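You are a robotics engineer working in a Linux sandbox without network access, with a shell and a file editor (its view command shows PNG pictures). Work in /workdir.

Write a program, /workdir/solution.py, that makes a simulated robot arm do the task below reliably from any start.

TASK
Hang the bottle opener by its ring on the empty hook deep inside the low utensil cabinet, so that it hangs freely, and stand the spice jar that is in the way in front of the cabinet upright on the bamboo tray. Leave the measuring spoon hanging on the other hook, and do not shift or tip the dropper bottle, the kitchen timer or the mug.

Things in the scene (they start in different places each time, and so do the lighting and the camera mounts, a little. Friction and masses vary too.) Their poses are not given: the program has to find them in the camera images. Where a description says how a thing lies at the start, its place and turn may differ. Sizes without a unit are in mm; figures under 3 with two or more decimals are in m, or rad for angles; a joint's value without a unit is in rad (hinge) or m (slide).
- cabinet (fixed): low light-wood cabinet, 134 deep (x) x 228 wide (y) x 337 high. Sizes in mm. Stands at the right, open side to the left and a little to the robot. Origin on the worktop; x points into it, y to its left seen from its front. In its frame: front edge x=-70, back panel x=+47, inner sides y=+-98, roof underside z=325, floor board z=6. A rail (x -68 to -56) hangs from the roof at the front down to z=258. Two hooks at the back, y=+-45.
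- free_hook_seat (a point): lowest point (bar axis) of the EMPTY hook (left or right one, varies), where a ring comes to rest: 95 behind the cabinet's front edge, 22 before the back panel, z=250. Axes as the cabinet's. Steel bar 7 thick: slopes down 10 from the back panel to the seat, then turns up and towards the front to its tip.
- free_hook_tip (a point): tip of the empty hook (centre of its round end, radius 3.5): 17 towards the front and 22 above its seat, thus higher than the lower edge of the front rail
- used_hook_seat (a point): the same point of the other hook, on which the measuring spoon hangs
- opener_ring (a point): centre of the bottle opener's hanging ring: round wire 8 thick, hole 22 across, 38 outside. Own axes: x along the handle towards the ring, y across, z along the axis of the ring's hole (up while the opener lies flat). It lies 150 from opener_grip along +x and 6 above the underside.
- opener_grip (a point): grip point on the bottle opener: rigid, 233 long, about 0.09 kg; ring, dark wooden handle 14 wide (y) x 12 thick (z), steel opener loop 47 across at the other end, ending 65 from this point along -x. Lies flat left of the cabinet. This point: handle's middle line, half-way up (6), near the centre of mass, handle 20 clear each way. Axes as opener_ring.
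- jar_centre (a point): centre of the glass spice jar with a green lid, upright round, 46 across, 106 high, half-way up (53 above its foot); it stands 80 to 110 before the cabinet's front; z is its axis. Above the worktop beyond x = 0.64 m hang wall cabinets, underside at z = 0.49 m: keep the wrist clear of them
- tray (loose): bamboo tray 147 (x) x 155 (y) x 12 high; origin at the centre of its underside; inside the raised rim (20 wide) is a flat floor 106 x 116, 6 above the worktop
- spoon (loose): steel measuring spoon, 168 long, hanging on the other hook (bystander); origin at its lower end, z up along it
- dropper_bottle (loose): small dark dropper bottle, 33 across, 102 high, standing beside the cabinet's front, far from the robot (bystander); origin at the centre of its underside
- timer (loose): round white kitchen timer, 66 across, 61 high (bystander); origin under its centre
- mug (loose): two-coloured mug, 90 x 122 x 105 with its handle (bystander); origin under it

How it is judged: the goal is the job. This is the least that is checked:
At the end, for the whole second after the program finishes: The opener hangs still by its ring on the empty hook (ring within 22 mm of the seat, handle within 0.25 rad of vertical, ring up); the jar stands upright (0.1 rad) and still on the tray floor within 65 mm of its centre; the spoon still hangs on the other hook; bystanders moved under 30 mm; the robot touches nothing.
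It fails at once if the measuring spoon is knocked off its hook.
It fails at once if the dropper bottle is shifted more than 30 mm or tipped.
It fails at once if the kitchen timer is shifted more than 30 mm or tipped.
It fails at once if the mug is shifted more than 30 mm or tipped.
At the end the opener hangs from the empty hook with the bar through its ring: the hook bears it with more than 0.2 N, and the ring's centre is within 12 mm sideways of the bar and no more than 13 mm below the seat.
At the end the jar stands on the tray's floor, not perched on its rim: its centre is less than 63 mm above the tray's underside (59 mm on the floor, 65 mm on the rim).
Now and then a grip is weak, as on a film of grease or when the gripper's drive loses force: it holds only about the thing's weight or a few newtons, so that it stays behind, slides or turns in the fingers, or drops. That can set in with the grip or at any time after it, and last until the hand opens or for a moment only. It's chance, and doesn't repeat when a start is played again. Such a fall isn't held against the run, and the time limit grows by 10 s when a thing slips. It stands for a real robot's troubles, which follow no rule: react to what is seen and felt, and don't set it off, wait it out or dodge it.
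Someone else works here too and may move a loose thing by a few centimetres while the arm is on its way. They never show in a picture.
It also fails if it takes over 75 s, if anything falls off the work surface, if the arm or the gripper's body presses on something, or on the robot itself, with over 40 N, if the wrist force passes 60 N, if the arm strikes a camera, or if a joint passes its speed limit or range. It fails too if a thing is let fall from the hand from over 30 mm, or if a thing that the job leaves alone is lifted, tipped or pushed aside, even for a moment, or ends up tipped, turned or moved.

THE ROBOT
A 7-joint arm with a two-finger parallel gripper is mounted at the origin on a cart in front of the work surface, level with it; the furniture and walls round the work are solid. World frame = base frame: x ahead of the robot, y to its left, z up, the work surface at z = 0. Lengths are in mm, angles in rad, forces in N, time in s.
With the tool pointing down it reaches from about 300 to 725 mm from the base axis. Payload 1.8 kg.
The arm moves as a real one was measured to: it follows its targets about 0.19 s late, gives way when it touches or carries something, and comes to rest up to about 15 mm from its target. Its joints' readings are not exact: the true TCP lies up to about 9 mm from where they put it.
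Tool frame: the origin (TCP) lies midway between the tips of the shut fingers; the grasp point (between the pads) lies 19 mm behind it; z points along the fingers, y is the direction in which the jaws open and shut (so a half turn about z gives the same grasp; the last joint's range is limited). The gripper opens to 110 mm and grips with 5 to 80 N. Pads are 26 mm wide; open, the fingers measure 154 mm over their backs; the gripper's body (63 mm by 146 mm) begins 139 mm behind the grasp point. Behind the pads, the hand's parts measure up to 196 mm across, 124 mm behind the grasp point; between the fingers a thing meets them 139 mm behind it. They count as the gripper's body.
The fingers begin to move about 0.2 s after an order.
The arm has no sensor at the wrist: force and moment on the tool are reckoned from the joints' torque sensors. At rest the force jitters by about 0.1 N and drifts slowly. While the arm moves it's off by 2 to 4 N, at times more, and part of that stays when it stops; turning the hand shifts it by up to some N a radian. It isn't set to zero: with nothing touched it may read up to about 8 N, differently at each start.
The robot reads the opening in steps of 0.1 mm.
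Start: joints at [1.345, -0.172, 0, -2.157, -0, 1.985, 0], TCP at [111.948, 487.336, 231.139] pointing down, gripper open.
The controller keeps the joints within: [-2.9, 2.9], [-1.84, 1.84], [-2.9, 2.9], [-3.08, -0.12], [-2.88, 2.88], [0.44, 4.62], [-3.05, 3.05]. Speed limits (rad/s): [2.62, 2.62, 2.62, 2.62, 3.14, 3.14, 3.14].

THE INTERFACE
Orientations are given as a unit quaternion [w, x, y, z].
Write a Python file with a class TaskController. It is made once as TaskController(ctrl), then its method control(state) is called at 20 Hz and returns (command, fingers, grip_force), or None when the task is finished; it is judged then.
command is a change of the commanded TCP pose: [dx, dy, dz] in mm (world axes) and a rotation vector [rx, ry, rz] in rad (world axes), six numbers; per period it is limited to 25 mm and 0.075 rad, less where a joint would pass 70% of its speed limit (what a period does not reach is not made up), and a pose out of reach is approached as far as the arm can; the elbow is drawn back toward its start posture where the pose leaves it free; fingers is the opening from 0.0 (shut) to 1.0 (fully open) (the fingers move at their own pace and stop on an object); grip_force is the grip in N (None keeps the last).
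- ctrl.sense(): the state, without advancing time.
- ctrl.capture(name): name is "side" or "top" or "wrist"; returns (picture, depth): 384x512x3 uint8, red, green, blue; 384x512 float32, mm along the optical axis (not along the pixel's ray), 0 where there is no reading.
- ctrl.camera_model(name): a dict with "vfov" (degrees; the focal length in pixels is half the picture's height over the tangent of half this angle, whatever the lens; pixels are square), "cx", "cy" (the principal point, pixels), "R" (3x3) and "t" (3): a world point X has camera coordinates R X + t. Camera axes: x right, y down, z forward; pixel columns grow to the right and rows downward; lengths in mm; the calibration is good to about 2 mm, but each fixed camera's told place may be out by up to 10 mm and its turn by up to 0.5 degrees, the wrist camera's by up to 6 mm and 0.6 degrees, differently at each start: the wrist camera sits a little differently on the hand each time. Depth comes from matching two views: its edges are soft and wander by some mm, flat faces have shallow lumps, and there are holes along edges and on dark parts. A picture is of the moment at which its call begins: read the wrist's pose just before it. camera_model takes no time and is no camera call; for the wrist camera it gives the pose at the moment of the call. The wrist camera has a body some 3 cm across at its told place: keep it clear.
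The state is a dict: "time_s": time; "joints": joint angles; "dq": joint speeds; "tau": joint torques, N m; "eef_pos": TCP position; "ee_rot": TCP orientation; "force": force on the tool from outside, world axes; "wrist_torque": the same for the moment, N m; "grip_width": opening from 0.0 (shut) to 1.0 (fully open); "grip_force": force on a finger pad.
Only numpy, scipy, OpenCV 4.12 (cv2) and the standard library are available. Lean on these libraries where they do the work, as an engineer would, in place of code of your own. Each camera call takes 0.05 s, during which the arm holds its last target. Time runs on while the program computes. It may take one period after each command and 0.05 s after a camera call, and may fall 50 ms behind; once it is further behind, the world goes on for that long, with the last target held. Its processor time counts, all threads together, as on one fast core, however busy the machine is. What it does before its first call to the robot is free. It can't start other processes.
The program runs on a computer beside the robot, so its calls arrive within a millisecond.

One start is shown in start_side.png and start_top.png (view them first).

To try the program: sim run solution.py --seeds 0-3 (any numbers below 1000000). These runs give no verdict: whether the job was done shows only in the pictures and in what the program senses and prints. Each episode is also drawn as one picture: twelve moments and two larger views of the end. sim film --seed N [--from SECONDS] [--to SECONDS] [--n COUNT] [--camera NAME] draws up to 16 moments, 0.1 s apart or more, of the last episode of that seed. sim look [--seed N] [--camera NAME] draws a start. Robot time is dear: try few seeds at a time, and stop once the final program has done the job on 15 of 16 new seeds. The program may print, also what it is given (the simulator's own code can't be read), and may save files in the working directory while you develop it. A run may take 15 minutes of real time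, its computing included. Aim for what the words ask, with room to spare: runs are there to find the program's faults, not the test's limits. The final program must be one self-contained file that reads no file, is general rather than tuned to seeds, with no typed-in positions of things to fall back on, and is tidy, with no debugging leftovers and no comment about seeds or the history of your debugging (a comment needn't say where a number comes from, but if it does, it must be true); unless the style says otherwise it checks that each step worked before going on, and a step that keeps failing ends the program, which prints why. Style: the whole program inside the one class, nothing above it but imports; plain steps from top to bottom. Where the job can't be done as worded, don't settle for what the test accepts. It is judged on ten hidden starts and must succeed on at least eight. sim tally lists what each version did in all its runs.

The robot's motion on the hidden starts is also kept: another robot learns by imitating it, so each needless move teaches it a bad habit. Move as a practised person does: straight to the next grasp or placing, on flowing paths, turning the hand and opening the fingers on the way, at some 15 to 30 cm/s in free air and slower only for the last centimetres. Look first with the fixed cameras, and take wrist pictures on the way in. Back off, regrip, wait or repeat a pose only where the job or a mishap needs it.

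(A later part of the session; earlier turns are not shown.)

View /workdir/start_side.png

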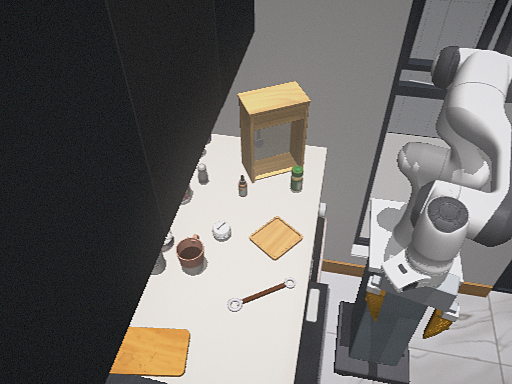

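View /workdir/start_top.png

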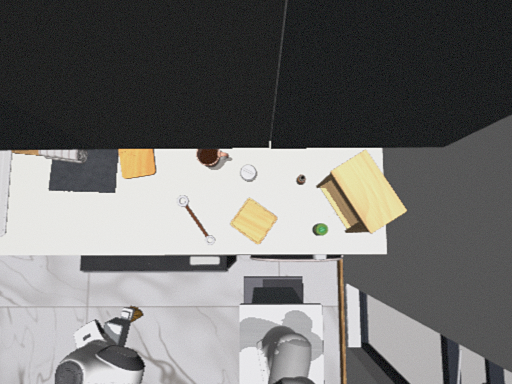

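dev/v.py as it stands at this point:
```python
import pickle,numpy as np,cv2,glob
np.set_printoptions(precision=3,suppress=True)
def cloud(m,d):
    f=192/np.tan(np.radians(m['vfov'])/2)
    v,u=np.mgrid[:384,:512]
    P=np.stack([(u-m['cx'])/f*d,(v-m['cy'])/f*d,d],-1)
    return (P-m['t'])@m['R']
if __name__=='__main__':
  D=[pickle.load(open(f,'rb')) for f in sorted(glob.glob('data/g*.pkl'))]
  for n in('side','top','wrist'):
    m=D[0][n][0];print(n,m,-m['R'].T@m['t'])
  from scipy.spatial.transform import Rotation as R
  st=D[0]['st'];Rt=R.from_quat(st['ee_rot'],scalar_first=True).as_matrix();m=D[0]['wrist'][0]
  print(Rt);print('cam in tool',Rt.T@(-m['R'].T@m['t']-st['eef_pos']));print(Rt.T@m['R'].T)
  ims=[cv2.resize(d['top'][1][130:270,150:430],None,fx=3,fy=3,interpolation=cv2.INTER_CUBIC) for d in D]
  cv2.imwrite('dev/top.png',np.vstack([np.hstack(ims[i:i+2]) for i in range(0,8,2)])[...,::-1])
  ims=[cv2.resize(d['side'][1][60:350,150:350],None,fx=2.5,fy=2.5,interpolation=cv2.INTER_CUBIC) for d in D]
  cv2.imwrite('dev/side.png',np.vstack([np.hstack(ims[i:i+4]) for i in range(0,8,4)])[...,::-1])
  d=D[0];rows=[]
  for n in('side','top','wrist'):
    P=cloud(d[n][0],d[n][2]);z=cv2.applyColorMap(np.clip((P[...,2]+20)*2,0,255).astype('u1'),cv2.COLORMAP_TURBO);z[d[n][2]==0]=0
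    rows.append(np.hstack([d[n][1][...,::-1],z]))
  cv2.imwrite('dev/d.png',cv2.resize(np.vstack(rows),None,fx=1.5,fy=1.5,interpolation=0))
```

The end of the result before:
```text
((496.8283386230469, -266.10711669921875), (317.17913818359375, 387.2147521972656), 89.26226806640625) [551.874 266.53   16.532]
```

```bash
cd /workdir; time sim run dev/ex1.py --seeds 0; ls pics; cat > dev/p2.py <<'E'
import sys;sys.path.insert(0,'dev')
from v import *
from scipy.spatial.transform import Rotation as R
log,pics=pickle.load(open('logs/ex1.pkl','rb'))
for st,p,q,f in log[::4]:
    print('%.2f'%st['time_s'],p.round(1),(st['eef_pos']-p).round(1),((R.from_quat(st['ee_rot'],scalar_first=True)*R.from_quat(q).inv()).as_rotvec()).round(3),st['force'].round(1),st['joints'].round(2),'%.2f'%st['grip_width'])
rows=[]
for n,st,m,im,dep in pics[3:]:
    if n!='wrist':continue
    P=cloud(m,dep);z=cv2.applyColorMap(np.clip((P[...,2]+20)*4,0,255).astype('u1'),cv2.COLORMAP_TURBO);z[dep==0]=0
    rows.append(np.hstack([im[...,::-1],z]))
cv2.imwrite('dev/d.png',np.vstack([np.hstack(rows[i:i+2]) for i in range(0,8,2)]))
E
python3 dev/p2.py
```

View /workdir/dev/d.png

```text
seed 0: ran (25.85 s)
  peaks (forces smoothed over 0.04 s; joint_speed as a share of its limit): {'wrist_N': 2.18, 'joint_speed': 0.53}
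seed 0 drawn, picture: /workdir/pics/film_9_0.png
1 run
film_9_0.png
0.00 [112.5 487.8 232. ] [-0.  0.  0.] [ 0.002 -0.    -0.   ] [ 2.1  2.4 -4. ] [ 1.34 -0.17 -0.   -2.16  0.    1.99  0.  ] 1.00
0.35 [114.8 484.8 231.8] [-2.3  3.   0.2] [ 0.002 -0.    -0.003] [ 2.   2.3 -3.9] [ 1.34 -0.17 -0.   -2.16  0.    1.99  0.  ] 1.00
0.55 [124.6 472.1 231. ] [-10.8  15.4   1. ] [ 0.002  0.    -0.017] [ 1.1  1.9 -4.4] [ 1.34 -0.17 -0.   -2.16 -0.    1.99 -0.  ] 0.71
0.75 [144.8 446.  229.3] [-22.9  36.6   1.2] [-0.001  0.003 -0.036] [ 1.   4.7 -4.8] [ 1.34 -0.18 -0.02 -2.16  0.    1.99 -0.02] 0.70
0.95 [175.8 405.9 226.6] [-34.5  56.4   0.8] [-0.007  0.009 -0.055] [ 0.4  3.6 -4.3] [ 1.32 -0.21 -0.05 -2.2  -0.    1.99 -0.09] 0.70
1.15 [216.4 353.5 223.2] [-42.   71.7   2.4] [-0.011  0.01  -0.071] [ 0.6  3.7 -4.9] [ 1.28 -0.28 -0.1  -2.28 -0.02  1.99 -0.19] 0.70
1.35 [263.6 292.5 219.2] [-45.9  81.3   4.3] [-0.011  0.008 -0.085] [ 0.   3.  -4.6] [ 1.23 -0.37 -0.17 -2.36 -0.06  1.99 -0.34] 0.70
1.55 [313.9 227.6 214.9] [-46.8  84.    5.2] [-0.007  0.006 -0.093] [ 0.1  4.1 -5.1] [ 1.15 -0.45 -0.26 -2.43 -0.12  1.99 -0.52] 0.70
1.75 [363.1 164.  210.8] [-46.5  79.4   5.4] [-0.002  0.005 -0.094] [ 0.1  4.4 -6. ] [ 1.05 -0.5  -0.36 -2.47 -0.18  1.99 -0.73] 0.70
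2.00 [407.4 106.7 207. ] [-39.7  52.1   2.7] [ 0.003  0.013 -0.074] [-0.   2.5 -6.1] [ 0.94 -0.52 -0.48 -2.47 -0.24  1.99 -1.  ] 0.70
2.20 [443.5  60.1 203.9] [-49.4  54.    4.4] [ 0.018  0.013 -0.07 ] [-2.3  4.9 -4.2] [ 0.88 -0.51 -0.55 -2.45 -0.26  1.99 -1.16] 0.70
2.40 [469.2  26.9 201.8] [-41.2  43.1   5.2] [ 0.02   0.002 -0.053] [-1.2  3.9 -4.9] [ 0.83 -0.45 -0.62 -2.4  -0.26  2.02 -1.33] 0.70
2.60 [483.9   7.8 200.5] [-27.6  22.    4.1] [ 0.005 -0.003 -0.035] [-0.7  2.7 -5.2] [ 0.78 -0.37 -0.66 -2.34 -0.24  2.04 -1.48] 0.70
2.80 [489.5   0.7 200. ] [-15.9   7.7   2.5] [-0.002  0.    -0.02 ] [-1.3  2.6 -4.4] [ 0.73 -0.3  -0.67 -2.29 -0.21  2.04 -1.58] 0.70
3.00 [490.   0. 200.] [-8.1 -1.4  0.6] [-0.007  0.005 -0.011] [-0.7  3.4 -4.7] [ 0.69 -0.25 -0.65 -2.26 -0.18  2.05 -1.63] 0.70
3.20 [490.   0. 200.] [-6.1 -2.4 -0.1] [-0.011  0.008 -0.008] [-0.4  3.  -5. ] [ 0.65 -0.23 -0.61 -2.25 -0.16  2.05 -1.65] 0.70
3.40 [490.   0. 200.] [-6.3 -1.7  0.1] [-0.012  0.009 -0.006] [-0.9  2.8 -4.4] [ 0.6  -0.23 -0.57 -2.25 -0.15  2.05 -1.66] 0.70
3.60 [490.   0. 200.] [-6.3 -2.   0.4] [-0.012  0.009 -0.007] [-1.4  3.1 -4.7] [ 0.56 -0.22 -0.53 -2.25 -0.14  2.05 -1.67] 0.70
3.80 [490.   0. 200.] [-6.3 -2.3  0.5] [-0.012  0.009 -0.007] [-1.3  3.  -5. ] [ 0.52 -0.22 -0.5  -2.25 -0.13  2.05 -1.67] 0.70
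4.00 [490.   -0.  199.9] [-6.4 -2.3  0.5] [-0.013  0.009 -0.007] [-1.6  3.2 -4.9] [ 0.49 -0.21 -0.46 -2.25 -0.12  2.05 -1.68] 0.70
4.25 [490.9  -3.6 191. ] [-7.1  1.   9.2] [-0.013  0.009 -0.007] [-1.   3.4 -4.4] [ 0.45 -0.21 -0.43 -2.25 -0.11  2.05 -1.69] 0.70
4.45 [493.1 -12.3 169.2] [-6.3  7.2 27.6] [-0.013  0.006 -0.007] [-1.5  3.2 -4.2] [ 0.42 -0.2  -0.41 -2.25 -0.1   2.06 -1.7 ] 0.70
4.65 [494.8 -19.  152.4] [-3.1  5.8 27.2] [-0.014  0.003 -0.007] [-1.9  2.7 -3.9] [ 0.39 -0.16 -0.39 -2.27 -0.09  2.11 -1.73] 0.70
4.85 [495. -20. 150.] [-2.6 -2.1  7.7] [-0.017  0.01  -0.008] [-1.1  2.1 -4.8] [ 0.35 -0.13 -0.38 -2.29 -0.08  2.16 -1.75] 0.70
5.05 [495. -20. 150.] [-2.7 -4.4  0.2] [-0.018  0.016 -0.008] [-1.7  2.9 -4.5] [ 0.33 -0.11 -0.36 -2.29 -0.07  2.17 -1.76] 0.70
5.25 [495. -20. 150.] [-2.4 -3.4  0.6] [-0.018  0.015 -0.007] [-2.3  1.9 -4.1] [ 0.3  -0.11 -0.33 -2.29 -0.07  2.17 -1.76] 0.70
5.45 [495. -20. 150.] [-2.3 -3.2  1. ] [-0.018  0.014 -0.007] [-2.1  2.1 -4.3] [ 0.28 -0.11 -0.31 -2.29 -0.06  2.17 -1.77] 0.70
5.65 [495. -20. 150.] [-2.2 -3.3  1.4] [-0.017  0.014 -0.007] [-2.3  2.2 -4.5] [ 0.26 -0.11 -0.29 -2.29 -0.06  2.17 -1.77] 0.70
5.85 [495. -20. 150.] [-2.1 -3.3  1.6] [-0.017  0.013 -0.007] [-1.9  2.4 -4.8] [ 0.24 -0.11 -0.27 -2.29 -0.06  2.17 -1.77] 0.70
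6.10 [495.  -19.4 150. ] [-2.1 -3.9  1.9] [-0.017  0.013 -0.001] [-1.7  2.6 -5. ] [ 0.22 -0.11 -0.25 -2.29 -0.05  2.17 -1.77] 0.70
6.30 [495.3 -17.  150.1] [-2.2 -5.8  2. ] [-0.016  0.013  0.024] [-1.5  2.4 -5.3] [ 0.2  -0.11 -0.24 -2.29 -0.05  2.17 -1.77] 0.32
6.50 [495.7 -11.6 150.3] [-2.6 -9.4  2. ] [-0.012  0.012  0.075] [-1.5  2.  -4.2] [ 0.19 -0.11 -0.22 -2.29 -0.04  2.17 -1.77] 0.30
6.70 [496.5  -2.7 150.6] [ -3.1 -13.8   2. ] [-0.011  0.012  0.125] [-0.4  3.2 -4.9] [ 0.17 -0.11 -0.2  -2.29 -0.04  2.17 -1.71] 0.30
6.90 [497.6  10.  151. ] [ -3.9 -17.6   1.8] [-0.011  0.012  0.176] [-0.5  2.1 -2.4] [ 0.16 -0.11 -0.17 -2.29 -0.04  2.17 -1.61] 0.30
7.10 [499.   26.4 151.6] [ -5.3 -21.5   1.3] [-0.01   0.012  0.226] [-0.2  3.  -4. ] [ 0.16 -0.11 -0.14 -2.29 -0.03  2.17 -1.46] 0.30
7.30 [500.7  46.1 152.3] [ -7.4 -25.4   0.3] [-0.01   0.012  0.272] [ 2.  -0.1 -5.1] [ 0.16 -0.11 -0.11 -2.29 -0.03  2.17 -1.26] 0.30
7.50 [502.6  68.5 153.1] [ -8.5 -29.1  -0. ] [-0.011  0.01   0.311] [ 3.7  2.5 -3.6] [ 0.16 -0.1  -0.07 -2.29 -0.02  2.17 -1.02] 0.30
7.70 [504.7  92.9 153.9] [ -7.8 -32.9   0.1] [-0.012  0.007  0.34 ] [ 4.5  1.2 -5.2] [ 0.16 -0.09 -0.03 -2.27 -0.02  2.17 -0.74] 0.30
7.90 [506.9 118.5 154.8] [ -6.6 -36.1   0. ] [-0.013  0.003  0.357] [ 5.8 -0.  -4.6] [ 0.16 -0.08  0.01 -2.26 -0.02  2.17 -0.44] 0.30
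8.10 [509.2 144.4 155.7] [ -5.3 -36.9  -0.1] [-0.014 -0.002  0.364] [ 6.8 -1.3 -4.7] [ 0.18 -0.06  0.04 -2.23 -0.01  2.17 -0.12] 0.30
8.30 [511.3 169.5 156.5] [ -4.  -35.9  -0.3] [-0.013 -0.007  0.358] [ 6.4 -3.6 -4.2] [ 0.2  -0.04  0.07 -2.21 -0.01  2.17  0.21] 0.30
8.50 [513.4 193.  157.3] [ -2.5 -33.6  -0.5] [-0.011 -0.013  0.339] [ 7.3 -4.3 -4.7] [ 0.22 -0.01  0.09 -2.18 -0.01  2.17  0.53] 0.30
8.70 [515.2 214.2 158.1] [ -0.8 -30.   -0.8] [-0.006 -0.019  0.309] [ 5.7 -6.6 -3.8] [ 0.25  0.01  0.1  -2.14 -0.01  2.17  0.84] 0.30
8.90 [516.7 232.2 158.7] [  0.1 -25.8  -1.2] [-0.002 -0.022  0.269] [ 5.  -9.  -5.1] [ 0.28  0.04  0.1  -2.11 -0.01  2.17  1.11] 0.30
9.10 [518.  246.8 159.2] [  0.3 -21.3  -1.2] [ 0.002 -0.021  0.223] [ 4.3 -9.1 -5.5] [ 0.31  0.06  0.1  -2.08 -0.01  2.16  1.34] 0.30
9.30 [518.9 257.6 159.6] [  0.3 -16.2  -1.2] [ 0.005 -0.019  0.173] [ 4.  -9.9 -4.5] [ 0.33  0.09  0.1  -2.05 -0.01  2.15  1.54] 0.30
9.50 [519.5 264.7 159.8] [  0.4 -10.9  -1.2] [ 0.007 -0.018  0.123] [  3.6 -10.   -5.9] [ 0.35  0.1   0.1  -2.03 -0.01  2.15  1.68] 0.30
9.70 [519.9 268.5 159.9] [ 0.7 -6.4 -1.3] [ 0.008 -0.016  0.078] [  2.2 -11.8  -4.9] [ 0.37  0.12  0.1  -2.01 -0.01  2.14  1.78] 0.30
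9.90 [520.  269.9 160. ] [ 1.4 -3.6 -1.3] [ 0.008 -0.016  0.042] [  1.7 -11.2  -3.2] [ 0.38  0.12  0.1  -2.   -0.01  2.14  1.84] 0.30
10.10 [520. 270. 160.] [ 2.  -2.4 -1.4] [ 0.008 -0.016  0.021] [  1.2 -10.8  -3.2] [ 0.39  0.13  0.09 -1.99 -0.01  2.14  1.86] 0.30
10.30 [520. 270. 160.] [ 2.4 -2.5 -1.4] [ 0.007 -0.016  0.015] [  1.7 -11.1  -3.7] [ 0.39  0.13  0.08 -1.99 -0.01  2.14  1.87] 0.30
10.50 [520. 270. 160.] [ 2.5 -2.8 -1.4] [ 0.007 -0.016  0.014] [  1.6 -10.4  -3.8] [ 0.4   0.13  0.08 -1.99 -0.01  2.14  1.87] 0.30
10.70 [520. 270. 160.] [ 2.6 -2.9 -1.4] [ 0.006 -0.016  0.014] [  1.7 -10.4  -3.7] [ 0.4   0.13  0.07 -1.99 -0.01  2.14  1.87] 0.30
10.90 [520. 270. 160.] [ 2.7 -3.1 -1.4] [ 0.006 -0.017  0.014] [  1.5 -10.2  -3.4] [ 0.41  0.13  0.07 -1.99 -0.01  2.14  1.87] 0.30
11.10 [520.  270.  159.9] [ 2.7 -3.2 -1.3] [ 0.005 -0.017  0.014] [  1.4 -10.4  -3.8] [ 0.41  0.13  0.07 -1.99 -0.01  2.14  1.87] 0.30
11.35 [520.  270.  149.6] [ 2.7 -3.3  8.8] [ 0.005 -0.017  0.014] [  1.  -10.1  -4. ] [ 0.41  0.13  0.06 -1.99 -0.01  2.14  1.87] 0.30
11.55 [520.  270.  119.3] [ 1.5 -3.9 34.5] [ 0.001 -0.01   0.014] [ 2.  -8.9 -3.1] [ 0.42  0.14  0.06 -1.99 -0.01  2.14  1.87] 0.30
11.75 [520.  270.   83.5] [ 0.2 -4.3 48.4] [-0.004  0.003  0.014] [  1.7 -10.3  -2.9] [ 0.42  0.17  0.05 -2.   -0.01  2.17  1.87] 0.30
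11.95 [520.  270.   62.7] [-0.2 -3.8 30.7] [-0.003  0.008  0.014] [ 3.1 -9.8 -4.5] [ 0.42  0.22  0.05 -2.04 -0.01  2.25  1.87] 0.30
12.15 [520. 270.  60.] [-1.8 -4.3  4.1] [-0.005  0.016  0.014] [ 2.8 -9.9 -5.2] [ 0.43  0.27  0.05 -2.05 -0.01  2.31  1.87] 0.30
12.35 [520. 270.  60.] [-1.8 -4.3 -2.2] [-0.007  0.018  0.014] [ 0.6 -8.6 -3. ] [ 0.43  0.28  0.04 -2.05 -0.01  2.32  1.87] 0.30
12.55 [520. 270.  60.] [-1.3 -4.1 -2.1] [-0.006  0.016  0.014] [ 0.8 -8.9 -3.6] [ 0.43  0.28  0.04 -2.05 -0.01  2.32  1.87] 0.30
12.75 [520. 270.  60.] [-1.2 -4.2 -2.1] [-0.007  0.016  0.014] [ 0.8 -8.7 -3.5] [ 0.43  0.28  0.04 -2.05 -0.01  2.32  1.87] 0.30
12.95 [520. 270.  60.] [-1.2 -4.3 -2.1] [-0.007  0.016  0.014] [ 1.  -8.9 -3.7] [ 0.44  0.28  0.04 -2.05 -0.01  2.32  1.87] 0.30
13.15 [521. 270.  60.] [-2.1 -4.5 -2.1] [-0.008  0.016  0.014] [ 1.4 -8.9 -3.6] [ 0.44  0.28  0.04 -2.05 -0.01  2.32  1.87] 0.30
13.40 [522. 270.  60.] [-2.9 -4.7 -2.1] [-0.008  0.015  0.014] [ 0.4 -8.8 -3.5] [ 0.44  0.28  0.03 -2.05 -0.01  2.32  1.87] 0.30
13.60 [522. 270.  60.] [-2.5 -5.4 -2.1] [-0.009  0.015  0.013] [ 0.4 -8.7 -3.5] [ 0.44  0.28  0.03 -2.05 -0.01  2.32  1.87] 0.30
13.80 [522. 270.  60.] [-2.4 -5.5 -2.1] [-0.009  0.015  0.013] [ 0.5 -8.9 -3.9] [ 0.44  0.28  0.03 -2.05 -0.01  2.32  1.87] 0.30
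14.00 [524. 270.  60.] [-4.4 -5.5 -2.1] [-0.009  0.014  0.013] [ 0.5 -8.6 -3.8] [ 0.44  0.28  0.03 -2.05 -0.01  2.32  1.87] 0.30
14.20 [524. 270.  60.] [-3.8 -6.  -1.9] [-0.009  0.014  0.012] [ 0.4 -8.8 -3.9] [ 0.44  0.28  0.03 -2.05 -0.01  2.32  1.87] 0.30
14.40 [524. 270.  60.] [-3.3 -6.2 -1.7] [-0.009  0.013  0.011] [ 0.3 -9.  -3.9] [ 0.44  0.28  0.03 -2.05 -0.01  2.32  1.87] 0.30
14.60 [525. 270.  60.] [-4.3 -6.2 -1.6] [-0.01   0.013  0.011] [ 0.2 -9.  -3.9] [ 0.45  0.28  0.03 -2.05 -0.01  2.32  1.87] 0.30
14.80 [526. 270.  60.] [-4.9 -6.2 -1.4] [-0.01   0.012  0.011] [ 0.4 -9.4 -4.3] [ 0.45  0.28  0.02 -2.05 -0.01  2.32  1.87] 0.30
15.00 [526. 270.  60.] [-3.6 -6.4 -0.6] [-0.009  0.01   0.01 ] [ 0.6 -9.5 -4.6] [ 0.45  0.28  0.02 -2.05 -0.01  2.32  1.87] 0.30
15.20 [526. 270.  60.] [-3.5 -6.4 -0.5] [-0.009  0.01   0.01 ] [ 0.4 -9.8 -4.2] [ 0.45  0.28  0.02 -2.05 -0.01  2.32  1.87] 0.30
15.40 [525.9 269.4  60.5] [-3.4 -5.7 -1. ] [-0.007  0.01   0.01 ] [ 0.5 -9.9 -4.4] [ 0.45  0.28  0.02 -2.05 -0.01  2.32  1.87] 0.30
15.60 [524.9 263.1  65.7] [-2.3  0.4 -6.1] [0.014 0.014 0.008] [  0.6 -10.2  -4.3] [ 0.45  0.28  0.02 -2.05 -0.01  2.32  1.87] 0.15
15.80 [522.6 247.6  78.4] [  1.5  15.4 -18. ] [0.065 0.02  0.005] [ 1.1 -9.  -5.6] [ 0.46  0.28  0.01 -2.05 -0.02  2.32  1.87] 0.12
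16.00 [518.8 223.2  98.5] [  7.6  29.9 -31.7] [0.112 0.022 0.004] [ 1.6 -8.6 -4.8] [ 0.47  0.27 -0.   -2.05 -0.07  2.3   1.9 ] 0.12
16.20 [514.2 193.  123.4] [  8.8  38.1 -38.4] [0.137 0.032 0.003] [ 2.  -9.6 -4.2] [ 0.49  0.23 -0.02 -2.05 -0.15  2.23  1.95] 0.12
16.40 [509.4 161.4 149.4] [  9.1  40.8 -38. ] [0.144 0.038 0.002] [ 1.6 -9.4 -4.6] [ 0.52  0.18 -0.03 -2.05 -0.26  2.14  2.01] 0.12
16.60 [505.1 133.6 172.3] [  9.3  37.8 -33. ] [0.131 0.038 0.001] [ 1.8 -7.9 -2.6] [ 0.54  0.14 -0.04 -2.05 -0.36  2.04  2.05] 0.12
16.80 [502.1 113.4 189. ] [  9.6  30.1 -24.7] [0.102 0.034 0.   ] [ 2.3 -8.9 -2.9] [ 0.55  0.1  -0.04 -2.05 -0.45  1.96  2.09] 0.12
17.00 [500.4 102.7 197.8] [  8.8  19.4 -15.9] [0.066 0.026 0.002] [ 2.3 -9.5 -1.2] [ 0.56  0.08 -0.04 -2.06 -0.52  1.9   2.11] 0.12
17.20 [500. 100. 200.] [ 7.4  9.5 -8.7] [0.035 0.018 0.004] [ 1.6 -8.3 -2.1] [ 0.56  0.06 -0.04 -2.07 -0.55  1.87  2.12] 0.12
17.40 [500. 100. 200.] [ 6.9  5.2 -5.9] [0.022 0.014 0.005] [ 1.8 -9.7 -1.9] [ 0.57  0.05 -0.04 -2.07 -0.57  1.87  2.12] 0.12
17.60 [500. 100. 200.] [ 6.9  4.5 -5.9] [0.02  0.014 0.006] [  1.3 -10.4  -2.9] [ 0.57  0.05 -0.04 -2.07 -0.57  1.87  2.13] 0.12
17.80 [500. 100. 200.] [ 6.9  4.5 -5.9] [0.019 0.014 0.006] [ 1.1 -9.9 -2.8] [ 0.57  0.05 -0.04 -2.07 -0.57  1.87  2.13] 0.12
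18.00 [500. 100. 200.] [ 6.9  4.4 -5.9] [0.019 0.014 0.006] [  1.3 -10.   -2.7] [ 0.57  0.05 -0.04 -2.07 -0.57  1.87  2.13] 0.12
18.20 [500. 100. 200.] [ 6.9  4.4 -5.9] [0.019 0.014 0.006] [  1.2 -10.   -2.8] [ 0.57  0.05 -0.04 -2.07 -0.57  1.87  2.13] 0.12
18.45 [500.   99.6 199.9] [ 6.9  4.8 -5.8] [0.022 0.014 0.006] [  1.2 -10.2  -2.7] [ 0.57  0.05 -0.04 -2.07 -0.57  1.87  2.13] 0.12
18.65 [500.   95.9 198.8] [ 7.   7.7 -4.5] [0.05  0.02  0.005] [ 1.2 -9.2 -2.6] [ 0.57  0.05 -0.04 -2.07 -0.57  1.87  2.13] 0.12
18.85 [500.   86.8 196.1] [ 6.  12.  -0.5] [0.102 0.03  0.005] [ 2.5 -9.2 -1.4] [ 0.57  0.05 -0.03 -2.08 -0.59  1.86  2.14] 0.12
19.05 [500.   72.5 191.7] [ 2.7 16.4  4.8] [0.156 0.041 0.004] [ 3.8 -8.7 -0.4] [ 0.58  0.06 -0.02 -2.09 -0.65  1.82  2.19] 0.12
19.25 [500.   54.7 186.4] [-0.3 20.   6.8] [0.194 0.051 0.002] [ 2.6 -6.8  1.2] [ 0.6   0.1  -0.01 -2.1  -0.73  1.77  2.26] 0.12
19.45 [500.   36.1 180.8] [-2.4 20.8  5.8] [ 0.206  0.058 -0.002] [ 2.5 -6.4  1.9] [ 0.64  0.17 -0.01 -2.11 -0.83  1.71  2.35] 0.12
19.65 [500.   19.8 175.9] [-4.3 19.1  3. ] [ 0.192  0.058 -0.005] [ 1.1 -4.9  3.6] [ 0.67  0.26 -0.02 -2.11 -0.91  1.63  2.44] 0.12
19.85 [500.    7.9 172.4] [-6.  12.8 -1.5] [ 0.153  0.053 -0.006] [ 1.  -5.3  1.8] [ 0.71  0.35 -0.04 -2.11 -0.98  1.57  2.51] 0.12
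20.05 [500.    1.6 170.5] [-6.9  4.  -5.8] [ 0.1    0.043 -0.006] [ 1.  -3.8  2.4] [ 0.75  0.43 -0.07 -2.1  -1.02  1.53  2.57] 0.12
20.25 [500.   0. 170.] [-5.8 -2.1 -8.4] [ 0.051  0.032 -0.007] [ 0.9 -4.7  1.3] [ 0.78  0.48 -0.1  -2.09 -1.04  1.51  2.6 ] 0.12
20.45 [500.   0. 170.] [-4.  -3.6 -8.8] [ 0.03   0.026 -0.006] [ 1.5 -5.3  1.7] [ 0.8   0.5  -0.13 -2.08 -1.05  1.5   2.6 ] 0.12
20.65 [500.   0. 170.] [-2.3 -3.2 -5.9] [ 0.023  0.019 -0.004] [ 2.2 -5.   1.3] [ 0.82  0.5  -0.15 -2.08 -1.05  1.5   2.6 ] 0.12
20.85 [500.   0. 170.] [-1.3 -3.  -3.1] [ 0.018  0.013 -0.002] [ 1.1 -5.   2.3] [ 0.83  0.5  -0.16 -2.08 -1.05  1.5   2.6 ] 0.12
21.05 [500.   0. 170.] [-0.6 -3.1 -0.9] [ 0.013  0.009 -0.   ] [ 0.4 -4.8  1.5] [ 0.85  0.5  -0.18 -2.08 -1.05  1.5   2.6 ] 0.12
21.25 [500.   0. 170.] [-0.  -3.3  0.9] [0.007 0.006 0.002] [ 0.5 -4.6  2.6] [ 0.86  0.51 -0.19 -2.08 -1.05  1.5   2.6 ] 0.12
21.50 [500.   -0.2 170.1] [ 0.6 -3.2  2.7] [-0.003  0.001  0.003] [ 0.6 -3.3  1.7] [ 0.88  0.51 -0.21 -2.08 -1.05  1.5   2.6 ] 0.12
21.70 [500.4  -2.4 170.8] [ 0.7 -1.1  3.5] [-0.031 -0.007  0.004] [ 0.7 -3.7  0.9] [ 0.88  0.51 -0.21 -2.08 -1.05  1.5   2.6 ] 0.12
21.90 [501.3  -7.9 172.6] [1.4 3.1 1.3] [-0.088 -0.024  0.003] [ 0.7 -3.9  2.2] [ 0.89  0.51 -0.23 -2.08 -1.04  1.51  2.6 ] 0.12
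22.10 [502.8 -16.5 175.5] [ 5.4  9.8 -2.7] [-0.146 -0.04   0.001] [-0.1 -4.4  1.8] [ 0.89  0.49 -0.25 -2.08 -1.04  1.55  2.58] 0.12
22.30 [504.5 -27.2 179.1] [ 8.6 14.8 -2.9] [-0.186 -0.048 -0.001] [ 1.4 -4.3  1.6] [ 0.88  0.41 -0.27 -2.11 -1.03  1.61  2.54] 0.12
22.50 [506.4 -38.3 182.8] [10.6 13.8 -1.7] [-0.196 -0.048 -0.007] [ 1.7 -5.1  1.2] [ 0.84  0.3  -0.28 -2.16 -1.01  1.69  2.47] 0.12
22.70 [508.  -48.1 186. ] [11.2  9.   0.3] [-0.179 -0.042 -0.012] [ 2.5 -6.2 -0.1] [ 0.78  0.18 -0.3  -2.21 -0.99  1.78  2.39] 0.12
22.90 [509.2 -55.3 188.4] [10.2  3.2  2.4] [-0.142 -0.032 -0.014] [ 1.9 -6.3  1.5] [ 0.72  0.08 -0.31 -2.24 -0.95  1.86  2.3 ] 0.12
23.10 [509.8 -59.  189.7] [ 8.4 -2.   4.3] [-0.095 -0.021 -0.014] [ 1.9 -8.4  1. ] [ 0.67  0.01 -0.32 -2.27 -0.91  1.91  2.22] 0.12
23.30 [510. -60. 190.] [ 7.  -6.1  5.3] [-0.053 -0.012 -0.014] [ 1.5 -6.8  0.3] [ 0.64 -0.03 -0.32 -2.28 -0.89  1.94  2.17] 0.12
23.50 [510. -60. 190.] [ 5.9 -7.6  5. ] [-0.035 -0.007 -0.014] [ 1.7 -7.2  0.4] [ 0.61 -0.04 -0.31 -2.28 -0.87  1.96  2.15] 0.12
23.70 [510. -60. 190.] [ 5.  -5.8  4.1] [-0.033 -0.005 -0.012] [ 1.3 -9.1  0.9] [ 0.59 -0.04 -0.28 -2.29 -0.87  1.96  2.15] 0.12
23.90 [510. -60. 190.] [ 4.7 -5.1  3.8] [-0.033 -0.005 -0.011] [ 1.6 -9.2  0.1] [ 0.57 -0.04 -0.26 -2.29 -0.87  1.96  2.15] 0.12
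24.10 [510. -60. 190.] [ 4.8 -5.3  3.8] [-0.032 -0.005 -0.012] [ 1.9 -9.4 -0.4] [ 0.55 -0.04 -0.24 -2.29 -0.87  1.96  2.15] 0.12
24.30 [510. -60. 190.] [ 4.7 -5.4  3.8] [-0.032 -0.005 -0.012] [ 2.1 -9.5 -0.3] [ 0.53 -0.04 -0.22 -2.29 -0.87  1.96  2.15] 0.12

real	1m6.679s
user	0m0.075s
sys	0m0.023s
```

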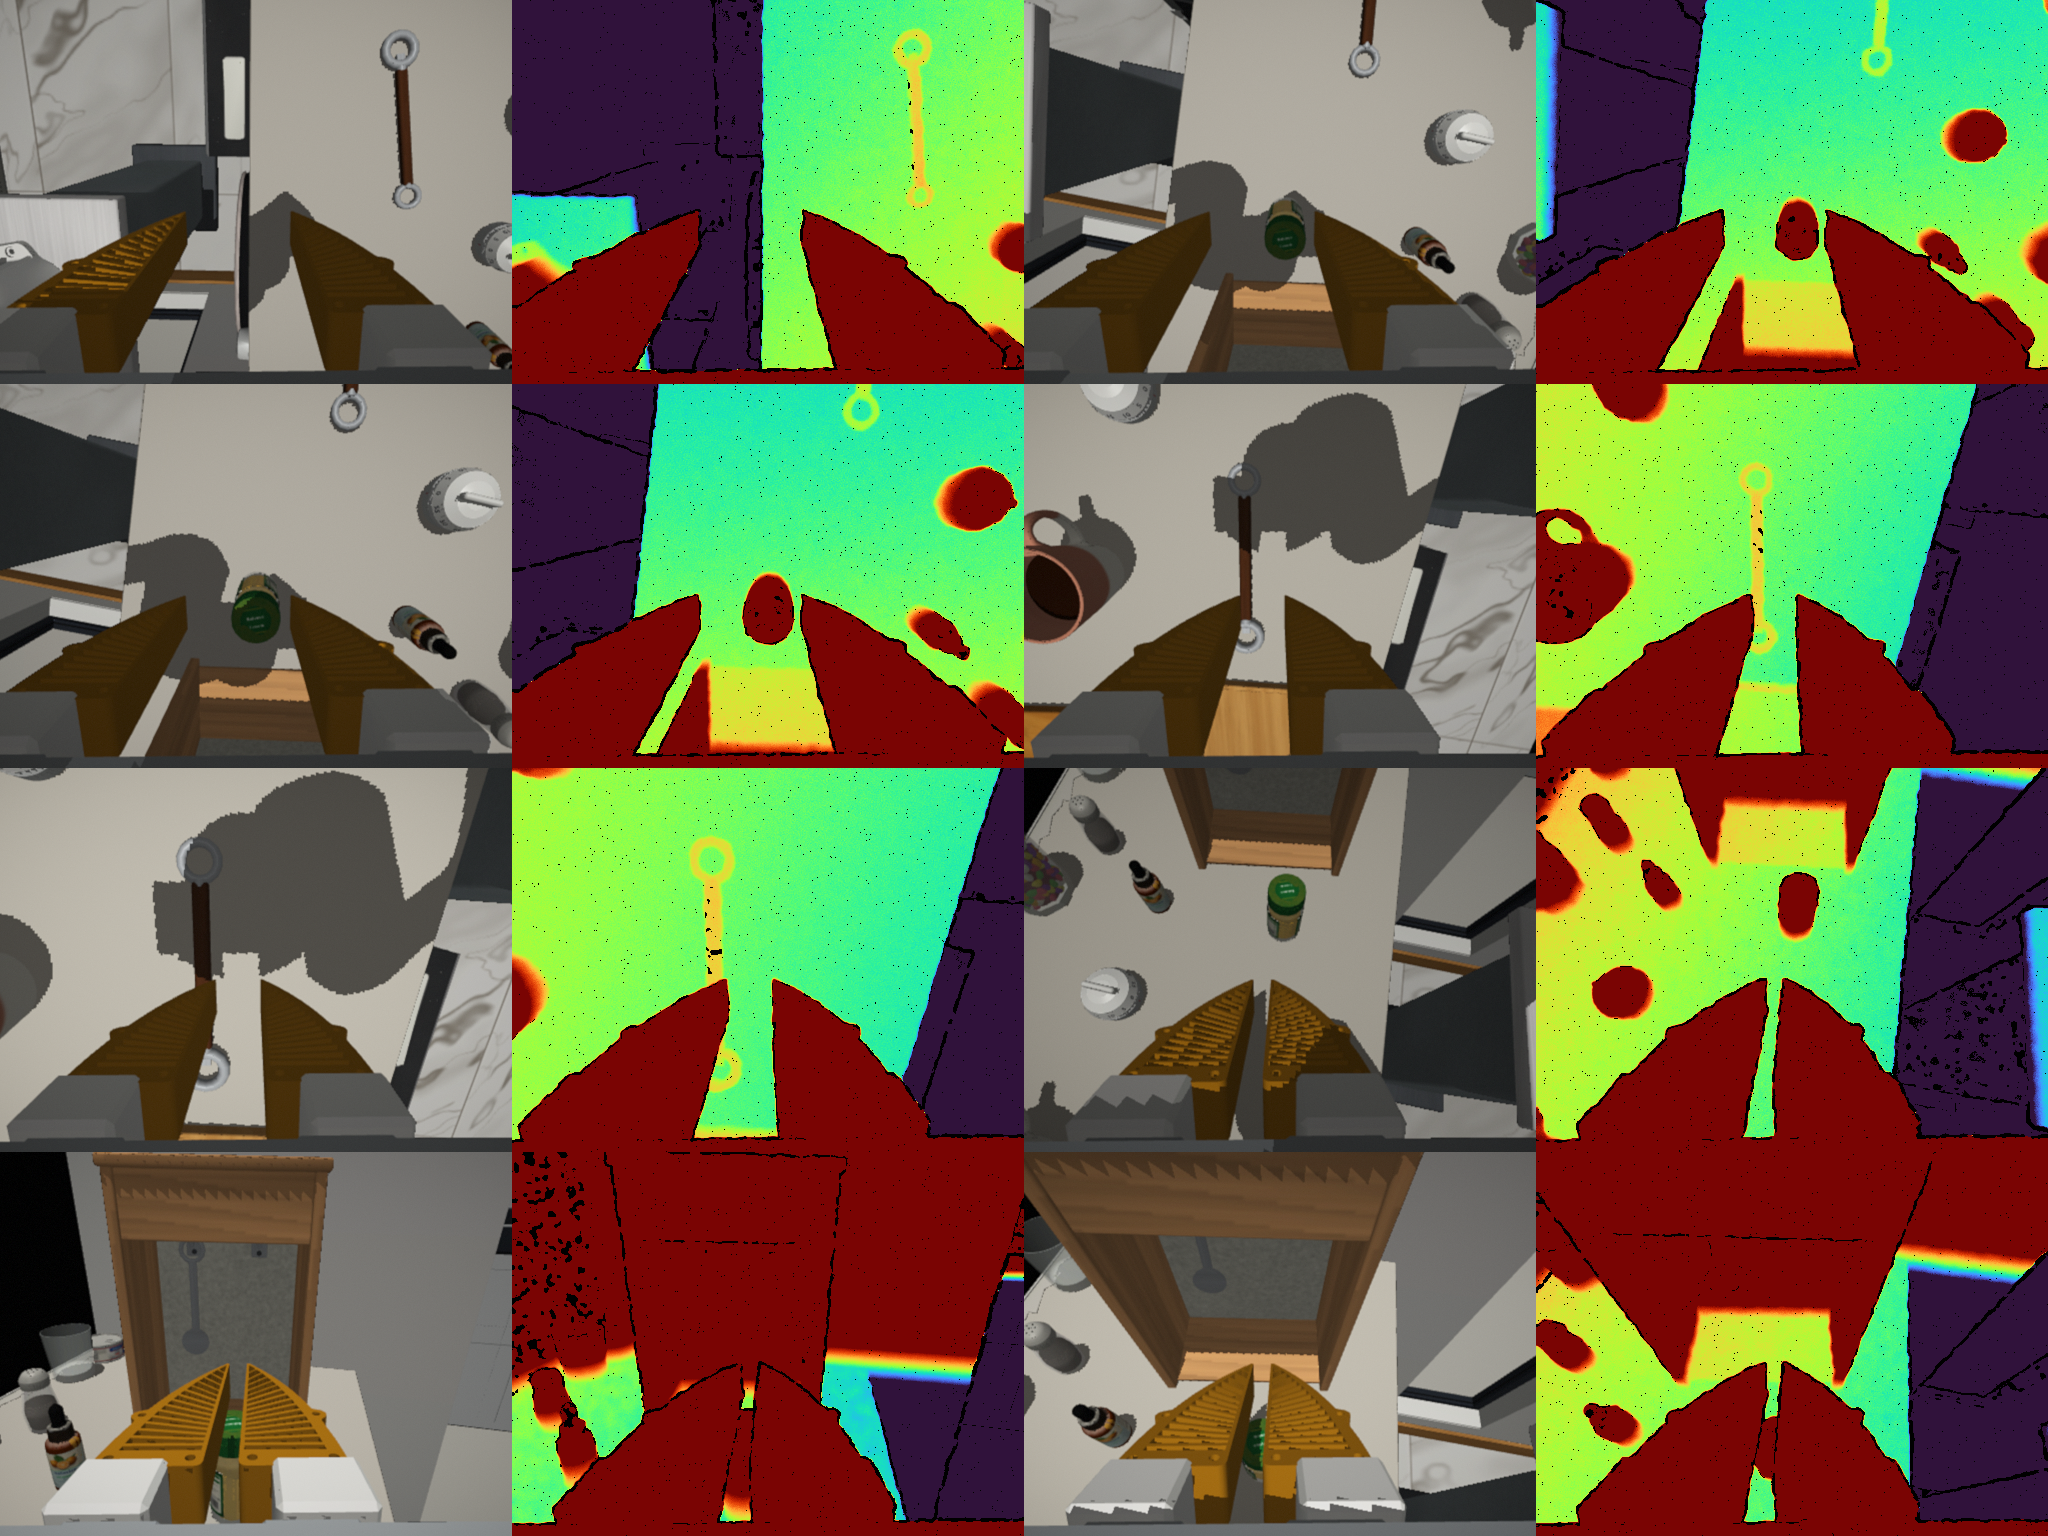

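```bash
cd /workdir; cat > dev/p3.py <<'E'
import sys;sys.path.insert(0,'dev')
from v import *
from scipy.spatial.transform import Rotation as R
log,pics=pickle.load(open('logs/ex1.pkl','rb'))
for n,st,m,im,dep in pics:
    P=cloud(m,dep);k=(dep>0)&(abs(P[...,2])<25)&(P[...,0]>330)&(P[...,1]>-380)&(P[...,1]<800)
    Q=P[k];A=np.c_[Q[:,:2]-Q[:,:2].mean(0),np.ones(len(Q))];w=np.ones(len(Q),bool)
    for t in(8,5,3,2,2):
        c=np.linalg.lstsq(A[w],Q[w,2])[0];r=Q[:,2]-A@c;w=abs(r)<t
    nn=np.array([-c[0],-c[1],1])
    print(n,st['eef_pos'].round(),'plane',np.degrees(c[:2]),c[2].round(1),'std',r[w].std().round(2),w.mean().round(2),'n in cam',m['R']@nn,'depth',np.median(dep[k]))
ims=[]
for i in(-4,-3):
    n,st,m,im,dep=pics[i];ims.append(cv2.resize((255*(im/255)**.7).astype('u1'),None,fx=2,fy=2,interpolation=cv2.INTER_CUBIC))
cv2.imwrite('dev/a.png',np.hstack(ims)[...,::-1])
# cross-sections
out=[]
for i in(-4,-3):
    n,st,m,im,dep=pics[i];P=cloud(m,dep)[dep>0];cy=np.radians(-78)
    Q=(P-[545,-270,0])@R.from_euler('z',cy).as_matrix()
    a=np.zeros((1100,1000,3),'u1')
    for lo,hi,col in((100,130,(0,255,0)),(190,220,(255,255,0)),(275,300,(0,0,255))):
        q=Q[(Q[:,2]>lo)&(Q[:,2]<hi)&(abs(Q[:,0])<100)&(abs(Q[:,1])<150)];a[(500-q[:,1]*3).astype(int),(300+q[:,0]*3).astype(int)]=col
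    q=Q[(Q[:,2]>-10)&(Q[:,2]<350)&(abs(Q[:,0])<100)&(abs(Q[:,1])<20)];a[(1060-q[:,2]*3).astype(int),(790+q[:,0]*2).astype(int)]=255
    out.append(a)
cv2.imwrite('dev/b.png',np.hstack(out))
E
python3 dev/p3.py
```

View /workdir/dev/a.png

View /workdir/dev/b.png

View /workdir/pics/film_9_0.png

```text
top [112. 488. 232.] plane [0.299 0.12 ] 6.3 std 1.13 0.31 n in cam [ 0.004 -0.116 -0.993] depth 1473.9806
side [112. 488. 232.] plane [0.077 0.523] -8.8 std 1.14 0.3 n in cam [-0.003 -0.694 -0.72 ] depth 1421.4589
wrist [112. 488. 232.] plane [0.921 0.324] 11.4 std 0.84 0.81 n in cam [-0.013  0.239 -0.971] depth 435.22394
wrist [350. 192. 213.] plane [ 0.927 -0.769] 8.7 std 0.81 0.92 n in cam [-0.022  0.217 -0.976] depth 421.73315
wrist [484.  -2. 200.] plane [ 0.457 -1.42 ] 6.2 std 0.81 0.88 n in cam [-0.013  0.217 -0.976] depth 412.51605
wrist [493. -23. 152.] plane [ 0.355 -1.402] 5.9 std 0.77 0.87 n in cam [-0.016  0.221 -0.975] depth 363.9153
wrist [523. 267. 159.] plane [ 1.546 -0.337] 8.7 std 0.77 0.89 n in cam [ 0.009  0.245 -0.97 ] depth 363.46323
wrist [519. 266.  58.] plane [ 1.469 -0.184] 7.7 std 0.7 0.94 n in cam [ 0.042  0.235 -0.971] depth 267.61786
wrist [507. 104. 194.] plane [ 1.673 -0.254] 11.5 std 0.81 0.86 n in cam [ 0.038 -0.327 -0.945] depth 451.12802
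wrist [500.  -3. 172.] plane [1.154 0.087] 5.6 std 0.81 0.85 n in cam [ 0.024 -0.935 -0.354] depth 451.37885
wrist [515. -65. 194.] plane [ 1.435 -0.427] 10.5 std 0.84 0.72 n in cam [ 0.026 -0.51  -0.86 ] depth 432.47595
side [515. -65. 194.] plane [0.23  0.549] -8.5 std 1.14 0.29 n in cam [-0.001 -0.694 -0.72 ] depth 1411.9391
top [515. -65. 194.] plane [0.346 0.138] 6.7 std 1.14 0.3 n in cam [ 0.004 -0.115 -0.993] depth 1476.1377
```

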